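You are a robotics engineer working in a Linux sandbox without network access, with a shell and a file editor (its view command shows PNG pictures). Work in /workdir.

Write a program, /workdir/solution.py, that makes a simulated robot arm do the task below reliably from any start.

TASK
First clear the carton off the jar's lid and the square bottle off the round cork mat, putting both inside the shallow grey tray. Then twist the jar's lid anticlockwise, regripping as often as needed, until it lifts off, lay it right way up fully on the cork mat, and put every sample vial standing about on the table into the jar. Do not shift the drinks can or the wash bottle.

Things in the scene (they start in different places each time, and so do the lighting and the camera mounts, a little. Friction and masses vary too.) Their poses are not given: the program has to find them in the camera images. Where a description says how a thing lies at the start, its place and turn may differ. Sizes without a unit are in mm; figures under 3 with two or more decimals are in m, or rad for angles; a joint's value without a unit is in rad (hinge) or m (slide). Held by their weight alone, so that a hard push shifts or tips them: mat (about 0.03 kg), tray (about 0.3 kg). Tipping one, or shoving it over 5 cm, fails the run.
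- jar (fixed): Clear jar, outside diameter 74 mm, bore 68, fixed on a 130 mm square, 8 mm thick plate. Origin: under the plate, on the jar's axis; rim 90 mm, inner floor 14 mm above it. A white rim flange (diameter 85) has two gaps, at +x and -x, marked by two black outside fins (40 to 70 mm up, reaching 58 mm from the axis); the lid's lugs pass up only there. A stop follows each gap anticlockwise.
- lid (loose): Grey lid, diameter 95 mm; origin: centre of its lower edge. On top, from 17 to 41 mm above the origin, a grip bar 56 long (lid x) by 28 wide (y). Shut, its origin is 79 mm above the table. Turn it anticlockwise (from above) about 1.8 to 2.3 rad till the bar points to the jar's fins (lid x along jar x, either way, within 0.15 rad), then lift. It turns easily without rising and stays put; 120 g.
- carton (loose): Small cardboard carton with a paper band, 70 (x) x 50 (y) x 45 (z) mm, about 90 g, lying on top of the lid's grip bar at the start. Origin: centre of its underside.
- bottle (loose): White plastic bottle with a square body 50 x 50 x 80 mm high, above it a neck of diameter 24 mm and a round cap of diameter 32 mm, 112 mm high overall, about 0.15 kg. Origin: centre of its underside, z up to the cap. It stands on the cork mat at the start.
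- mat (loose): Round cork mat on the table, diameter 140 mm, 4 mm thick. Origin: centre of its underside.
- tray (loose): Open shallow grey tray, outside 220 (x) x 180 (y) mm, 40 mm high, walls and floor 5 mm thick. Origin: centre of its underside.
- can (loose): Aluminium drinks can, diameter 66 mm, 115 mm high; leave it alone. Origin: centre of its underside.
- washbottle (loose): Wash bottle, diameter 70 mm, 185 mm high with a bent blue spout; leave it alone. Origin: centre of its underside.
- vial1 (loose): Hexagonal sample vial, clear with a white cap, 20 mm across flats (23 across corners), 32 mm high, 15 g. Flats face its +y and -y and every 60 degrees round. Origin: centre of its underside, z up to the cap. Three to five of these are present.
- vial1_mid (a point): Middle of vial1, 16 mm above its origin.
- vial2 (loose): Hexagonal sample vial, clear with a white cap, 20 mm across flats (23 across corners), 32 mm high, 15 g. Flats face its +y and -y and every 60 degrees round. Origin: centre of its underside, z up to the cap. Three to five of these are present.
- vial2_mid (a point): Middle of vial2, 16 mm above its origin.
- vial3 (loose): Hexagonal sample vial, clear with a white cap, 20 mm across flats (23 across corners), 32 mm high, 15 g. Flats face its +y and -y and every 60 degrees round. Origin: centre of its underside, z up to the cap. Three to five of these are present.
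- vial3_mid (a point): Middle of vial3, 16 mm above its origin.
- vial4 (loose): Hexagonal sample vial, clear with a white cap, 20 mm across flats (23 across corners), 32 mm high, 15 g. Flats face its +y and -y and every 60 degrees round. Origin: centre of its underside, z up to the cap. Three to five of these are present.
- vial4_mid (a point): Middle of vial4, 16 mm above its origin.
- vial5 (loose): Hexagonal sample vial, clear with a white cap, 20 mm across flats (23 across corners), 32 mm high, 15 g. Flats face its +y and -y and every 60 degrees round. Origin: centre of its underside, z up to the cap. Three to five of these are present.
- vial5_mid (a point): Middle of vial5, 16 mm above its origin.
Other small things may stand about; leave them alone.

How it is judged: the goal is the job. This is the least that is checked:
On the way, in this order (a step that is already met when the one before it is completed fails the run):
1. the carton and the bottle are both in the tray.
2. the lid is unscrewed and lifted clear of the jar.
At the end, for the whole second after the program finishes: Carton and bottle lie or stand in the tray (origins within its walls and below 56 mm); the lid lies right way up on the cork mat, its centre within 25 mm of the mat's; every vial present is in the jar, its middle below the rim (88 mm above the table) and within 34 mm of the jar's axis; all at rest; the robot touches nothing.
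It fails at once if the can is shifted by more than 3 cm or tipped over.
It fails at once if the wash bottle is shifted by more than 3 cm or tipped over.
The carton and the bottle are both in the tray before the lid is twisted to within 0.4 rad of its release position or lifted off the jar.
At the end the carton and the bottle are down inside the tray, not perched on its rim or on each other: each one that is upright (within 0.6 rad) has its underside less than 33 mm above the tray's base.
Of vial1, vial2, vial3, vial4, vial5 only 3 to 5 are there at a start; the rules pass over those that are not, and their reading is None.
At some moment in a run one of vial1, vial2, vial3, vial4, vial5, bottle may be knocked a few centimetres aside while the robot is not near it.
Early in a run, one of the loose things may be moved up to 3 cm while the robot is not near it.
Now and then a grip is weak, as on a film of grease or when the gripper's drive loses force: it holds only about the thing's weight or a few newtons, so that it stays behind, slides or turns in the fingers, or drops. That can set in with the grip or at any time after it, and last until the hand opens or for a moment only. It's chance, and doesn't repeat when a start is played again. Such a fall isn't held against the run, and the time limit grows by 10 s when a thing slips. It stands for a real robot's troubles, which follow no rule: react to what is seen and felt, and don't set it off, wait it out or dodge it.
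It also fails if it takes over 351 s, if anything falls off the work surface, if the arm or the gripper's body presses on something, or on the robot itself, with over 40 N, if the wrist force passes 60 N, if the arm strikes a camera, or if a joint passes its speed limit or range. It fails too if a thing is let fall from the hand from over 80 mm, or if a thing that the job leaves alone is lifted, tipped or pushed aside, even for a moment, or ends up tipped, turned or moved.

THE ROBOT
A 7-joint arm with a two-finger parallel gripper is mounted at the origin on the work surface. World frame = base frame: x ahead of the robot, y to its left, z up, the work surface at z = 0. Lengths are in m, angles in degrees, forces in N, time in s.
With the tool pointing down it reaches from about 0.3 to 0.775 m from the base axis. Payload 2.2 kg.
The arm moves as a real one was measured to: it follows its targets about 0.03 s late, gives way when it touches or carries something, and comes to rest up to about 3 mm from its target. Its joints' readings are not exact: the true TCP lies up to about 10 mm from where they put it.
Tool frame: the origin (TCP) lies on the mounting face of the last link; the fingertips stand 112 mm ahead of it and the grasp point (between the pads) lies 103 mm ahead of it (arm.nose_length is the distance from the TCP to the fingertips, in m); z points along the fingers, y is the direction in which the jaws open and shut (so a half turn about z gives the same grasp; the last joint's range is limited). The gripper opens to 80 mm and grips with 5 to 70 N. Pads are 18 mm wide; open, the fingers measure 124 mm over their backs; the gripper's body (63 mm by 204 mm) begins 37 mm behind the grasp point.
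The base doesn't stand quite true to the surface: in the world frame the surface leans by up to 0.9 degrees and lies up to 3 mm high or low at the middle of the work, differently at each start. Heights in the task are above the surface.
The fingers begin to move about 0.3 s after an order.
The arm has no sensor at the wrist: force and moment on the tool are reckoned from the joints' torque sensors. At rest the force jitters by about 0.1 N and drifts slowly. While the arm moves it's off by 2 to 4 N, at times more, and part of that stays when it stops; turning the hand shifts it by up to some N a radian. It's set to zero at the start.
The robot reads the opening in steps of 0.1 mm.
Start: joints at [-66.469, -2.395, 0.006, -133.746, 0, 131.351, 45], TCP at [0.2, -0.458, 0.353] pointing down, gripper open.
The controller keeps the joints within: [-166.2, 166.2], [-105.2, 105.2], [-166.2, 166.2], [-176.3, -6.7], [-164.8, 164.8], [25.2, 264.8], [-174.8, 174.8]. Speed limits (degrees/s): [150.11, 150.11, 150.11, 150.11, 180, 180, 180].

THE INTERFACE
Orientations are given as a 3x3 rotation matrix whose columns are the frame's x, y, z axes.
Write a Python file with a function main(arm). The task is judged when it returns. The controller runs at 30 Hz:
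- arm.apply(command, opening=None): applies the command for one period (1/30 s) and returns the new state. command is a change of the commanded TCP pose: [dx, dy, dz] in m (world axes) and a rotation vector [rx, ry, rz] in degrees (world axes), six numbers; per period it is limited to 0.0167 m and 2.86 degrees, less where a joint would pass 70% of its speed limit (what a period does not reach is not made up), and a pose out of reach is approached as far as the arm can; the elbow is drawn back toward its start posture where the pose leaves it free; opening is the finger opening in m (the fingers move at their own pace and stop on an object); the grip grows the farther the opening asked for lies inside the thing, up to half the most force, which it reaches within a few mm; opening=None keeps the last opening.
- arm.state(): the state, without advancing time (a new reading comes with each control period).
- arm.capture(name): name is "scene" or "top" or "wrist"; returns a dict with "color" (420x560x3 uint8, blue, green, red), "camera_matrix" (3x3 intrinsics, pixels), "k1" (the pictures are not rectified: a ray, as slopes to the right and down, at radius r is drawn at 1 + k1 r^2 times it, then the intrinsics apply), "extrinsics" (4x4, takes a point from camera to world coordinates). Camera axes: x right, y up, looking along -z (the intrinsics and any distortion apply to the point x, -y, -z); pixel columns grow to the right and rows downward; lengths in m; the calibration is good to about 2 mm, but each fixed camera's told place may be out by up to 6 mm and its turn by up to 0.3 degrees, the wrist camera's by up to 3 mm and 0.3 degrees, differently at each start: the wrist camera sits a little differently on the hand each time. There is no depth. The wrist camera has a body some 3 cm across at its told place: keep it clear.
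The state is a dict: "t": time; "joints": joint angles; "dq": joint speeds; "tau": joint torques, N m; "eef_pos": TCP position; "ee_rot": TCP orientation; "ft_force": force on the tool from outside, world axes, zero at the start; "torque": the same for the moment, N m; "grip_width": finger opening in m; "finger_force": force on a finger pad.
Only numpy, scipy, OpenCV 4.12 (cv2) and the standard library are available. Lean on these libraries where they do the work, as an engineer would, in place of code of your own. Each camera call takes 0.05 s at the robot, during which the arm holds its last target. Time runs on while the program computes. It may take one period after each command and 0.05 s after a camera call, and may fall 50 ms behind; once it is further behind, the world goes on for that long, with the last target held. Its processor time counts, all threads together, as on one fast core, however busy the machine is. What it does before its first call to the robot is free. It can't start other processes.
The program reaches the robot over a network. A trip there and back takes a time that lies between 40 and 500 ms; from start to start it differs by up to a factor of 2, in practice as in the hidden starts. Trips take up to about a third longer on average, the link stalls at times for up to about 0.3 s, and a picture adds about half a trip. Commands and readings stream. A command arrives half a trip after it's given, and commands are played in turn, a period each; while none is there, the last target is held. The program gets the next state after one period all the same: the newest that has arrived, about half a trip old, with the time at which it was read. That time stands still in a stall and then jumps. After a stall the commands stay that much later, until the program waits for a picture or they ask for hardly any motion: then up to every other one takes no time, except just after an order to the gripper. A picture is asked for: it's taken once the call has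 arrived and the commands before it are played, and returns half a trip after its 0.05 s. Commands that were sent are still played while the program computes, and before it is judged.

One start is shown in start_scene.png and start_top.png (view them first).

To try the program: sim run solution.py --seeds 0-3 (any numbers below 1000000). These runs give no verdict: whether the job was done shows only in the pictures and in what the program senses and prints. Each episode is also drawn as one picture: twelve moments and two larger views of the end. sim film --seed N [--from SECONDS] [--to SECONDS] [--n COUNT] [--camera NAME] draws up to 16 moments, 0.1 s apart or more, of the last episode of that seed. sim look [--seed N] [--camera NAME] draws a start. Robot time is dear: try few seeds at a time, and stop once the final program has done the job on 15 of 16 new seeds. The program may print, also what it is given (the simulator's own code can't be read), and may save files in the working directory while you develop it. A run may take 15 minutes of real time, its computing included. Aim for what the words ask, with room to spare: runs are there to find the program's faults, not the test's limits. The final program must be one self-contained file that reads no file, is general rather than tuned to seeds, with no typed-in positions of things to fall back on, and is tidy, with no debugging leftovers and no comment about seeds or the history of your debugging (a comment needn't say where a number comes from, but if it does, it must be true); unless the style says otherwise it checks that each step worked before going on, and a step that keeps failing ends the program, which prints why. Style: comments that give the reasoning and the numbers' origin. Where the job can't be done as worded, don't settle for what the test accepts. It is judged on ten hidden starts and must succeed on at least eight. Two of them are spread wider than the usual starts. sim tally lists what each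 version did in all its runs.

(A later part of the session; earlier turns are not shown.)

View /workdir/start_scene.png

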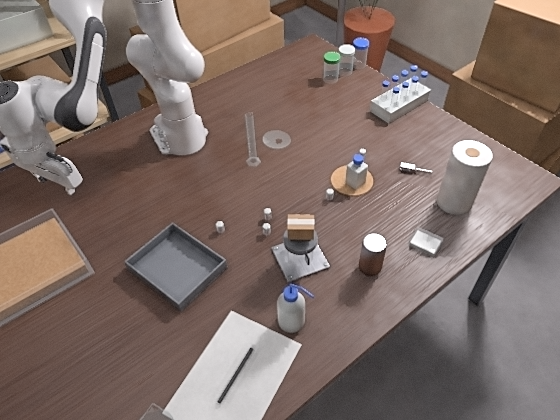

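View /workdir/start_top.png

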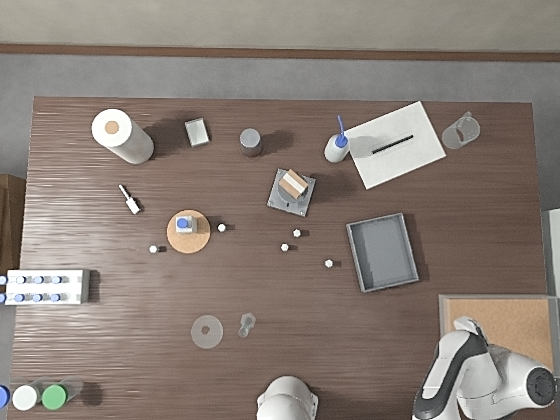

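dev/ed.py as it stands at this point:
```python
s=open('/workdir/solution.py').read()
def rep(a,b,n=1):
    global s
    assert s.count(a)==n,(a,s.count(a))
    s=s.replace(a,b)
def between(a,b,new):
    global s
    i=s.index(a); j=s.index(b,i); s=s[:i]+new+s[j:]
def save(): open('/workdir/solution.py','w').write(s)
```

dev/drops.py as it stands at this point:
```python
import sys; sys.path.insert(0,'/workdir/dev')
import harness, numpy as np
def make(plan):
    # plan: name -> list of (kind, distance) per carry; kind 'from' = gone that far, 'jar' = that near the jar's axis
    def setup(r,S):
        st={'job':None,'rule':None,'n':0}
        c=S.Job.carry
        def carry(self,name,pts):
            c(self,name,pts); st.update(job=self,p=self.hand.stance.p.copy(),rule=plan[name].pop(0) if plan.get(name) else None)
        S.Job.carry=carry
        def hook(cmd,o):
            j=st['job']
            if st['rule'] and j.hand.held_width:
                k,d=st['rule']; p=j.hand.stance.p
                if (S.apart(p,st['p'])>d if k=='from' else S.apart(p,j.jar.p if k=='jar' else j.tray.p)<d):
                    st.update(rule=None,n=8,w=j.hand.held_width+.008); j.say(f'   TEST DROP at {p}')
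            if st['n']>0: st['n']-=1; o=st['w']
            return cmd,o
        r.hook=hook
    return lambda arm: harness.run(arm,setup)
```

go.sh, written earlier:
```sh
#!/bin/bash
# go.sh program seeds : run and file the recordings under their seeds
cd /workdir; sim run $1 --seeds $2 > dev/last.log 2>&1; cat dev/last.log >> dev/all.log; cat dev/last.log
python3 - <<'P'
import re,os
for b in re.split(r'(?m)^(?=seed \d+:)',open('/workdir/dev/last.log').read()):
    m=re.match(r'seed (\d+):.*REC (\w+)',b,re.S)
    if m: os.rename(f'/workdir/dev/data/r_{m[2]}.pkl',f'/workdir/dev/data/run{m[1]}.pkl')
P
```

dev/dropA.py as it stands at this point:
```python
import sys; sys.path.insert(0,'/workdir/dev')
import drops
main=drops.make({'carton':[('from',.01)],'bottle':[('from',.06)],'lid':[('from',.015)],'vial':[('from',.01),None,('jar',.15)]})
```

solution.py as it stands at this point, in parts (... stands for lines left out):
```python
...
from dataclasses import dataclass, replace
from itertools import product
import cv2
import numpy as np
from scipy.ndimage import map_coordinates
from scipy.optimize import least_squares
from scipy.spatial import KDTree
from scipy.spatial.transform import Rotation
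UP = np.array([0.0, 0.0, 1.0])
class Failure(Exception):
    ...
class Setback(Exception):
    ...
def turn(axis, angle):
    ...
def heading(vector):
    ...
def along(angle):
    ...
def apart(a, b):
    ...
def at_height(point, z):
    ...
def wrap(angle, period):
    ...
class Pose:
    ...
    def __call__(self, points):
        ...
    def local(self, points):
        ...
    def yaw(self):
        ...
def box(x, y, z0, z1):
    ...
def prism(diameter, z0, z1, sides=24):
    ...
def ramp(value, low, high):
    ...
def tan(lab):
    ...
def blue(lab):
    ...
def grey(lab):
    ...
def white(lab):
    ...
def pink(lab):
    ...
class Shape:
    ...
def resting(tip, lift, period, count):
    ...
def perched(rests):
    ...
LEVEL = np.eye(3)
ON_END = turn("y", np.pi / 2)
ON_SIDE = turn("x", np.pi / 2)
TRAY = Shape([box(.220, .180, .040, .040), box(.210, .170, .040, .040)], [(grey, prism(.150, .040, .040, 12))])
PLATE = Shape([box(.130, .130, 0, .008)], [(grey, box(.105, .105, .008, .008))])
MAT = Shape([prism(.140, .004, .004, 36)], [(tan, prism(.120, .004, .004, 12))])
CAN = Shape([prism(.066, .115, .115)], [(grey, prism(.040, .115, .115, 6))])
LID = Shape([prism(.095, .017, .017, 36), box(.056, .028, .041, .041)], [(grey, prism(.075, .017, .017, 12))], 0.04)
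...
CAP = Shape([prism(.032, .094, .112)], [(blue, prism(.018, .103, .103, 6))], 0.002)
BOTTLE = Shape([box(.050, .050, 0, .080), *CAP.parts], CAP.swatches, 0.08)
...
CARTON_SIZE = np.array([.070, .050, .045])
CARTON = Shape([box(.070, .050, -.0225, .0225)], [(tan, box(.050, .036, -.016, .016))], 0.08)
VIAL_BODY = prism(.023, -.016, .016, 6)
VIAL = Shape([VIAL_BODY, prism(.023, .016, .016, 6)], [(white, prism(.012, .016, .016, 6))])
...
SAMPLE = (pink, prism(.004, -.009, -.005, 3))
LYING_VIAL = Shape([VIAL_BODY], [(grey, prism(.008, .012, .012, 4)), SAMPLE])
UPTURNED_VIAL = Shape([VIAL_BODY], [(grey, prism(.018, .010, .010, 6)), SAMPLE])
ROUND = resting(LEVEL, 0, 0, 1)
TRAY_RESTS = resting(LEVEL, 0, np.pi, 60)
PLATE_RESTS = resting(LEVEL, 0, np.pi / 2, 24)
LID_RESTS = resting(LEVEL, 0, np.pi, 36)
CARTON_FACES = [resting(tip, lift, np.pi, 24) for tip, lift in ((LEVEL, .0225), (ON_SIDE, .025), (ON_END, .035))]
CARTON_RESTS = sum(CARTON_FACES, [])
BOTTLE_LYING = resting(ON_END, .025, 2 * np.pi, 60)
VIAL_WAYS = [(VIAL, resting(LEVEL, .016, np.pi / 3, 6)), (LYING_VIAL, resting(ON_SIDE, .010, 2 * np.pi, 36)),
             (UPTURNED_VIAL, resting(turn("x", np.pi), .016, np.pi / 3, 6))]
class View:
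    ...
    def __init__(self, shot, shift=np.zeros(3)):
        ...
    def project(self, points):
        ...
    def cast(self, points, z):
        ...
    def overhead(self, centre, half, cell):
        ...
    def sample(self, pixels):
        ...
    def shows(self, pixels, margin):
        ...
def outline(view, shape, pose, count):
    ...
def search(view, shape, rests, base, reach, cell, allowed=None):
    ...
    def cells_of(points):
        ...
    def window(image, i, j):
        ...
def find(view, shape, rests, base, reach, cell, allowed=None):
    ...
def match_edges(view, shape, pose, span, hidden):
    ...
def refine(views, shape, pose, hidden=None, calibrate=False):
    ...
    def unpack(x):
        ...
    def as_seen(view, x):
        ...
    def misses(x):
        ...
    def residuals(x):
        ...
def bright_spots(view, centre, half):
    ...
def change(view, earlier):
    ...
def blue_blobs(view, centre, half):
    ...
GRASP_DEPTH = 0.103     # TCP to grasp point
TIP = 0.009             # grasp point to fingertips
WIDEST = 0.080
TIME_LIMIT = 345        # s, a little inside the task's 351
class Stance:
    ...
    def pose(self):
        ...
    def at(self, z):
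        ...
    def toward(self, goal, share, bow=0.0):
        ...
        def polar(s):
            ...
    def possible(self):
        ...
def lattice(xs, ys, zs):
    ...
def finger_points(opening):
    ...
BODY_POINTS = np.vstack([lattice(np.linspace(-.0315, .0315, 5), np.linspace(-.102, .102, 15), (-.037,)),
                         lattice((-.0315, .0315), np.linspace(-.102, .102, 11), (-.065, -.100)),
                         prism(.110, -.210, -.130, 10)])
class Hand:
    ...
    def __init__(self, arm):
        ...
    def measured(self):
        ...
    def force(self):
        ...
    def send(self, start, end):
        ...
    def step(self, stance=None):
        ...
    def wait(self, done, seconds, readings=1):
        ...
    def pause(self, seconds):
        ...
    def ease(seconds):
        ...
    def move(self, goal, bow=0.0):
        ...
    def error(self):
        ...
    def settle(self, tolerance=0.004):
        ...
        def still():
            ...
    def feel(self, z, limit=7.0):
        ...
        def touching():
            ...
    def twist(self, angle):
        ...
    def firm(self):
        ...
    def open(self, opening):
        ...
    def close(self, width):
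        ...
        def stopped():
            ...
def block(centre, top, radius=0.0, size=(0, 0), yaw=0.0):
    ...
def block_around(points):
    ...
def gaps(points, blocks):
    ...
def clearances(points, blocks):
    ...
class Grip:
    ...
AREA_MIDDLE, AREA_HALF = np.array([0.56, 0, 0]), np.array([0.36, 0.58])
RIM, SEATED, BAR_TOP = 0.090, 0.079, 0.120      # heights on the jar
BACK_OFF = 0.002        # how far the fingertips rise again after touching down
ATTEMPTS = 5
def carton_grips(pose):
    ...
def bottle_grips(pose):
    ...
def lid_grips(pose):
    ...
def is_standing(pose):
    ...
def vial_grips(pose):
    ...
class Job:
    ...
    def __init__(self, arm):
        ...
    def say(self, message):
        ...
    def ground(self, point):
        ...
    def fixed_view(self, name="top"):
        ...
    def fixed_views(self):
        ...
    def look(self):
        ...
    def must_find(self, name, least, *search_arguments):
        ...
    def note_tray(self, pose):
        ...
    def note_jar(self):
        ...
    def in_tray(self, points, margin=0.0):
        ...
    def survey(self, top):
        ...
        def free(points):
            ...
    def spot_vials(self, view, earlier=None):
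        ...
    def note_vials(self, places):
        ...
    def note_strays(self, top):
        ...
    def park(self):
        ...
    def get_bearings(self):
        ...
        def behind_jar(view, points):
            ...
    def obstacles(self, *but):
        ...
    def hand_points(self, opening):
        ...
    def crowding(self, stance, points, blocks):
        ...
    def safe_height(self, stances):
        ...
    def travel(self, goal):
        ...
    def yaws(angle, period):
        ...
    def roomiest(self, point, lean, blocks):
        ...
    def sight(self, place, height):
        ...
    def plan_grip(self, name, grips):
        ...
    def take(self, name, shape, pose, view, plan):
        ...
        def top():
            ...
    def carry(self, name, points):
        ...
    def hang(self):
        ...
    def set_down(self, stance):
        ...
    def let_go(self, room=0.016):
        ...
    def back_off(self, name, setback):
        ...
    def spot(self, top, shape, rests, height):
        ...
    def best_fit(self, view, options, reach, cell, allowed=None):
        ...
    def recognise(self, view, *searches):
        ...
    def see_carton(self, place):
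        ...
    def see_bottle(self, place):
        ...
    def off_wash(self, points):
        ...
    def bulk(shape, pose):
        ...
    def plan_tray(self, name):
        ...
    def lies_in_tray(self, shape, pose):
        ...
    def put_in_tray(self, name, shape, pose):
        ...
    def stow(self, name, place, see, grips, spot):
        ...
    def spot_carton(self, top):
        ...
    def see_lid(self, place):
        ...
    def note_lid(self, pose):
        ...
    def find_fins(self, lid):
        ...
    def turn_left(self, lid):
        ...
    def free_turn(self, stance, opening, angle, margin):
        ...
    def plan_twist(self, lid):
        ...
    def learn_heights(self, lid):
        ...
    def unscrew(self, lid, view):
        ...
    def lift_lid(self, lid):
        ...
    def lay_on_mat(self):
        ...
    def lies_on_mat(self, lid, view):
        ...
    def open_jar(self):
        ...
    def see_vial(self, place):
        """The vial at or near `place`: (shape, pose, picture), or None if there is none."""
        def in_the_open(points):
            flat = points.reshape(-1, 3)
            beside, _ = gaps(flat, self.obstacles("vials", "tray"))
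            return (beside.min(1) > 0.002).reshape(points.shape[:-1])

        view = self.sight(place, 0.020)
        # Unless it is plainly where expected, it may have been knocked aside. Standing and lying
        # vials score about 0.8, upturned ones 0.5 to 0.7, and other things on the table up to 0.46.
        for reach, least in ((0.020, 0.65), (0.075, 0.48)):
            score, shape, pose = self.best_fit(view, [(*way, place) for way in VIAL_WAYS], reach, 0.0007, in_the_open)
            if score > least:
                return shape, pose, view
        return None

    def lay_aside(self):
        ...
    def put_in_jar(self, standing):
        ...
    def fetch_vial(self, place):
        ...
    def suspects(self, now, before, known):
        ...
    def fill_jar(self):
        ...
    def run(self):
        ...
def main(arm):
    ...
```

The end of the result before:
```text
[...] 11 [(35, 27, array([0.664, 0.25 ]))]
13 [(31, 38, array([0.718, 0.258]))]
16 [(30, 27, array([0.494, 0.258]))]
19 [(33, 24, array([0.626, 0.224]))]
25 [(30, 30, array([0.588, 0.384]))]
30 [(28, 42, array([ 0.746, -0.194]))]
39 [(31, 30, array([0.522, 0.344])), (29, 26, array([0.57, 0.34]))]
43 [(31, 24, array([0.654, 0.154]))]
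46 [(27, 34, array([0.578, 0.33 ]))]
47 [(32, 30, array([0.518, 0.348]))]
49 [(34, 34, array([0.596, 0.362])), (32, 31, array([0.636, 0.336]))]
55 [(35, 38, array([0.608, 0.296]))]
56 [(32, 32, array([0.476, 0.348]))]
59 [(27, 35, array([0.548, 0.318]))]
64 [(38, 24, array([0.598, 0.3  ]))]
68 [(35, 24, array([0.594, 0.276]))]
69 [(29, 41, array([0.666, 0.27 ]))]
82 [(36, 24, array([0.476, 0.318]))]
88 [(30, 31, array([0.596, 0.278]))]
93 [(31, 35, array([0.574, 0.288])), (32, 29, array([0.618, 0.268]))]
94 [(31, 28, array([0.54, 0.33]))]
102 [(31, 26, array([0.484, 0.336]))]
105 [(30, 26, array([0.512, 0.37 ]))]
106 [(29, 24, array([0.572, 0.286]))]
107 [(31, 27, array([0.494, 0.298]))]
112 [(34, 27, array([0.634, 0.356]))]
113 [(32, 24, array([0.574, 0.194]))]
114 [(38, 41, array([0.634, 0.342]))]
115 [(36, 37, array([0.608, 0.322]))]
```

```bash
cd /workdir; python3 - <<'E'
import sys; sys.path.insert(0,'dev')
from ed import *
rep("(0.075, 0.48)","(0.075, 0.5)"); rep("on the table up to 0.46.","on the table up to 0.48.")
save()
E
cat > dev/dropC.py <<'E'
import sys; sys.path.insert(0,'/workdir/dev')
import drops
main=drops.make({'vial':[('jar',.17),None,('jar',.075),None,('jar',.045)]})
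E
dev/go.sh dev/dropC.py 8,10 | grep -v -e 'fit C' -e 'fit LID' -e 'fit MAT'
```

```text
seed 8: ran (217.05 s, 6.73 s of it while the program computed)
  peaks (forces smoothed over 0.04 s; joint_speed as a share of its limit): {'wrist_N': 14.63, 'joint_speed': 0.76}
  printed:
     13.5 s  jar at [ 0.559 -0.001  0.005]; wrist camera off by [ 0.2 -2.4  0.2] mm, top camera by [4.6 7.5 4.6] mm
     23.8 s     took [0.5577 0.0041 0.1477] up[ 0.03 -0.03  1.  ] hand [0.5577 0.0041 0.1491] yaw 80 lean 0.0 w 0.0496 q [0.78, 0.79, 0.79] he None
                touch 13.4 short
     33.5 s  carton is in the tray
     44.2 s     took [0.456  0.3926 0.0088] up[-0. -0.  1.] hand [0.456  0.3926 0.1118] yaw 0 lean 0.0 w 0.0314 q [0.8, 0.79, 0.76] he None
                touch 13.5 short
     55.3 s  bottle is in the tray
     56.7 s  carton is in the tray
                touch 5.1 short
     74.9 s     took [ 0.5605 -0.0011  0.0863] up[-0.01  0.01  1.  ] hand [ 0.5607 -0.0009  0.1134] yaw -86 lean 0.0 w 0.0279 q [0.7, 0.7, 0.72] he None
     78.9 s  lid turned by 2.08 rad
     81.5 s  lid is lifted
                touch 15.6 short
     90.2 s  lid is on the mat, 4 mm off its middle
     96.4 s  3 vials to fetch
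    103.5 s     fit VIAL 0.85 [0.5299 0.3599 0.0242] up[-0.  0.  1.]
    109.8 s     took [0.5295 0.3604 0.0233] up[-0.    0.01  1.  ] hand [0.5295 0.3604 0.0363] yaw -32 lean 0.0 w 0.0197 q [0.85, 0.84, 0.85] he -0.0009205594431391378
    111.4 s     TEST DROP at [0.5837 0.1588 0.1435]
    112.5 s  vial: it slipped from the fingers
    125.3 s     fit VIAL 0.83 [0.553  0.1326 0.0231] up[0. 0. 1.]
    134.7 s     took [0.5508 0.1322 0.0203] up[ 0. -0.  1.] hand [0.5508 0.1322 0.0333] yaw 93 lean 0.0 w 0.0197 q [0.3, 0.31, 0.3] he -0.0009205594431391378
    139.6 s  vial 1 is in the jar
    141.0 s     fit VIAL 0.80 [ 0.4904 -0.0894  0.022 ] up[ 0. -0.  1.]
    146.2 s     took [ 0.4907 -0.0898  0.0205] up[-0.   -0.01  1.  ] hand [ 0.4907 -0.0898  0.0335] yaw 86 lean 0.0 w 0.0211 q [0.82, 0.82, 0.82] he -0.0009205594431391378
    147.2 s     TEST DROP at [ 0.5142 -0.0537  0.1435]
    148.3 s  vial: it slipped from the fingers
    161.2 s     fit LYING_VIAL 0.84 [0.535  0.0895 0.015 ] up[ 0.  1. -0.]
    174.3 s     took [0.5325 0.0924 0.0256] up[ 0.  1. -0.] hand [0.5325 0.0924 0.0226] yaw -18 lean 0.78 w 0.0166 q [0.75, 0.57, 0.75] he -0.0009205594431391378
    182.4 s  vial 2 is in the jar
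    184.2 s     fit LYING_VIAL 0.27 [0.485  0.2722 0.0127] up[-0.  1.  0.]
    184.2 s     fit LYING_VIAL 0.30 [0.4903 0.2844 0.0223] up[-0.  1. -0.]
    188.6 s     fit LYING_VIAL 0.32 [ 0.5517 -0.1255  0.0131] up[ 0.  1. -0.]
    188.6 s     fit LYING_VIAL 0.41 [ 0.6141 -0.1249  0.0117] up[ 0.  1. -0.]
    192.5 s     fit VIAL 0.35 [ 0.5316 -0.056   0.0206] up[-0. -0.  1.]
    192.5 s     fit VIAL 0.42 [ 0.4976 -0.0019  0.0234] up[-0. -0.  1.]
    198.5 s     fit VIAL 0.41 [0.5717 0.0806 0.0171] up[-0. -0.  1.]
    198.5 s     fit VIAL 0.41 [0.5716 0.0807 0.0174] up[-0. -0.  1.]
    201.3 s     fit VIAL 0.47 [ 0.6355 -0.0151  0.0206] up[-0.  0.  1.]
    201.3 s     fit VIAL 0.47 [ 0.6355 -0.0151  0.0206] up[-0.  0.  1.]
    207.4 s     fit VIAL 0.42 [0.4813 0.0139 0.0144] up[0. 0. 1.]
    207.4 s     fit VIAL 0.43 [0.5637 0.0683 0.0156] up[-0. -0.  1.]
    214.6 s  1 vial(s) not found outside the jar, so taken to be in it
    214.6 s  done
    REC c05088
seed 10: ran (230.79 s, 7.85 s of it while the program computed)
  peaks (forces smoothed over 0.04 s; joint_speed as a share of its limit): {'wrist_N': 10.83, 'joint_speed': 0.46}
  printed:
     12.4 s  jar at [ 0.653 -0.1    0.004]; wrist camera off by [ 2.7 -3.3 -0.3] mm, top camera by [ 4.1 -0.1  4. ] mm
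     23.6 s     took [ 0.6554 -0.102   0.1481] up[0.01 0.01 1.  ] hand [ 0.6554 -0.102   0.1481] yaw 26 lean 0.0 w 0.0496 q [0.78, 0.51, 0.78] he None
                touch 20.6 short
     32.8 s  carton is in the tray
     43.4 s     took [0.514  0.2602 0.012 ] up[-0.  0.  1.] hand [0.514  0.2602 0.115 ] yaw 30 lean 0.0 w 0.0312 q [0.82, 0.82, 0.82] he None
                touch 15.8 short
     55.4 s  bottle is in the tray
     56.6 s  carton is in the tray
                touch 8.3 short
     73.5 s     took [ 0.6534 -0.1007  0.0848] up[-0.01 -0.02  1.  ] hand [ 0.6534 -0.1002  0.1151] yaw 35 lean 0.0 w 0.0279 q [0.68, 0.68, 0.68] he None
     77.2 s  lid turned by 1.88 rad
     79.0 s  lid is lifted
                touch 17.4 short
     86.2 s  lid is on the mat, 5 mm off its middle
     93.0 s  4 vials to fetch
    100.5 s     fit VIAL 0.82 [0.5648 0.4381 0.0302] up[-0.    0.01  1.  ]
    105.3 s     took [0.5646 0.4382 0.0293] up[-0.    0.01  1.  ] hand [0.5646 0.4382 0.0423] yaw -21 lean 0.0 w 0.0197 q [0.85, 0.85, 0.85] he 0.002289281649137595
    105.8 s  vial: it slipped from the fingers
    121.4 s     fit VIAL 0.82 [0.566  0.4395 0.0303] up[-0.    0.01  1.  ]
    126.4 s     took [0.5656 0.4396 0.0292] up[-0.    0.01  1.  ] hand [0.5656 0.4396 0.0422] yaw -20 lean 0.0 w 0.0197 q [0.85, 0.85, 0.85] he 0.002289281649137595
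    135.1 s  vial 1 is in the jar
    139.5 s     fit VIAL 0.84 [0.349  0.2955 0.0289] up[-0.  0.  1.]
    145.1 s     took [0.3487 0.2956 0.0283] up[-0.    0.01  1.  ] hand [0.3487 0.2956 0.0413] yaw -19 lean 0.0 w 0.0195 q [0.85, 0.85, 0.85] he 0.002289281649137595
    147.7 s     TEST DROP at [ 0.6253 -0.0322  0.1452]
    148.8 s  vial: it slipped from the fingers
    160.8 s     fit VIAL 0.85 [0.5292 0.089  0.0274] up[-0.  0.  1.]
    165.4 s     took [0.5285 0.0895 0.0258] up[-0.    0.01  1.  ] hand [0.5285 0.0895 0.0388] yaw -93 lean 0.0 w 0.0197 q [0.82, 0.82, 0.82] he 0.002289281649137595
    169.9 s  vial 2 is in the jar
    171.3 s     fit VIAL 0.85 [ 0.4539 -0.0395  0.0266] up[-0.  0.  1.]
    175.9 s     took [ 0.4536 -0.0389  0.0245] up[-0.  0.  1.] hand [ 0.4536 -0.0389  0.0375] yaw -60 lean 0.0 w 0.0197 q [0.88, 0.88, 0.88] he 0.002289281649137595
    177.3 s     TEST DROP at [ 0.6135 -0.0958  0.1452]
    178.3 s  vial: it slipped from the fingers
    191.0 s     fit LYING_VIAL 0.29 [0.5765 0.2491 0.0199] up[-0.  1.  0.]
    191.0 s     fit LYING_VIAL 0.28 [0.5765 0.249  0.0199] up[-0.  1.  0.]
    194.4 s     fit LYING_VIAL 0.25 [ 0.6343 -0.2486  0.0151] up[0. 1. 0.]
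    194.4 s     fit LYING_VIAL 0.33 [ 0.555  -0.2481  0.0162] up[ 0.  1. -0.]
    200.6 s     fit VIAL 0.27 [ 0.6238 -0.0335  0.0235] up[-0. -0.  1.]
    200.6 s     fit VIAL 0.40 [ 0.6324 -0.0188  0.0206] up[-0.  0.  1.]
    202.2 s     fit VIAL 0.38 [ 0.6404 -0.0187  0.0189] up[-0. -0.  1.]
    202.2 s     fit VIAL 0.38 [ 0.6404 -0.0187  0.0189] up[-0. -0.  1.]
    208.0 s     fit VIAL 0.37 [ 0.6485 -0.1651  0.0232] up[0. 0. 1.]
    208.0 s     fit VIAL 0.37 [ 0.6485 -0.1651  0.0232] up[0. 0. 1.]
    213.8 s     fit VIAL 0.40 [ 0.639  -0.0187  0.0208] up[ 0. -0.  1.]
    213.8 s     fit VIAL 0.41 [ 0.639  -0.0187  0.0208] up[ 0. -0.  1.]
    217.4 s     fit VIAL 0.38 [ 0.5735 -0.1096  0.0178] up[ 0. -0.  1.]
    217.4 s     fit VIAL 0.42 [ 0.6337 -0.0312  0.0193] up[-0.  0.  1.]
    223.2 s     fit VIAL 0.38 [ 0.7337 -0.0861  0.0217] up[-0.  0.  1.]
    223.2 s     fit VIAL 0.40 [ 0.7003 -0.1275  0.0225] up[-0.  0.  1.]
    228.5 s  2 vial(s) not found outside the jar, so taken to be in it
    228.5 s  done
    REC 9c16ad
seed 8 drawn, picture: /workdir/pics/film_33_8.png
seed 10 drawn, picture: /workdir/pics/film_33_10.png
2 run
```

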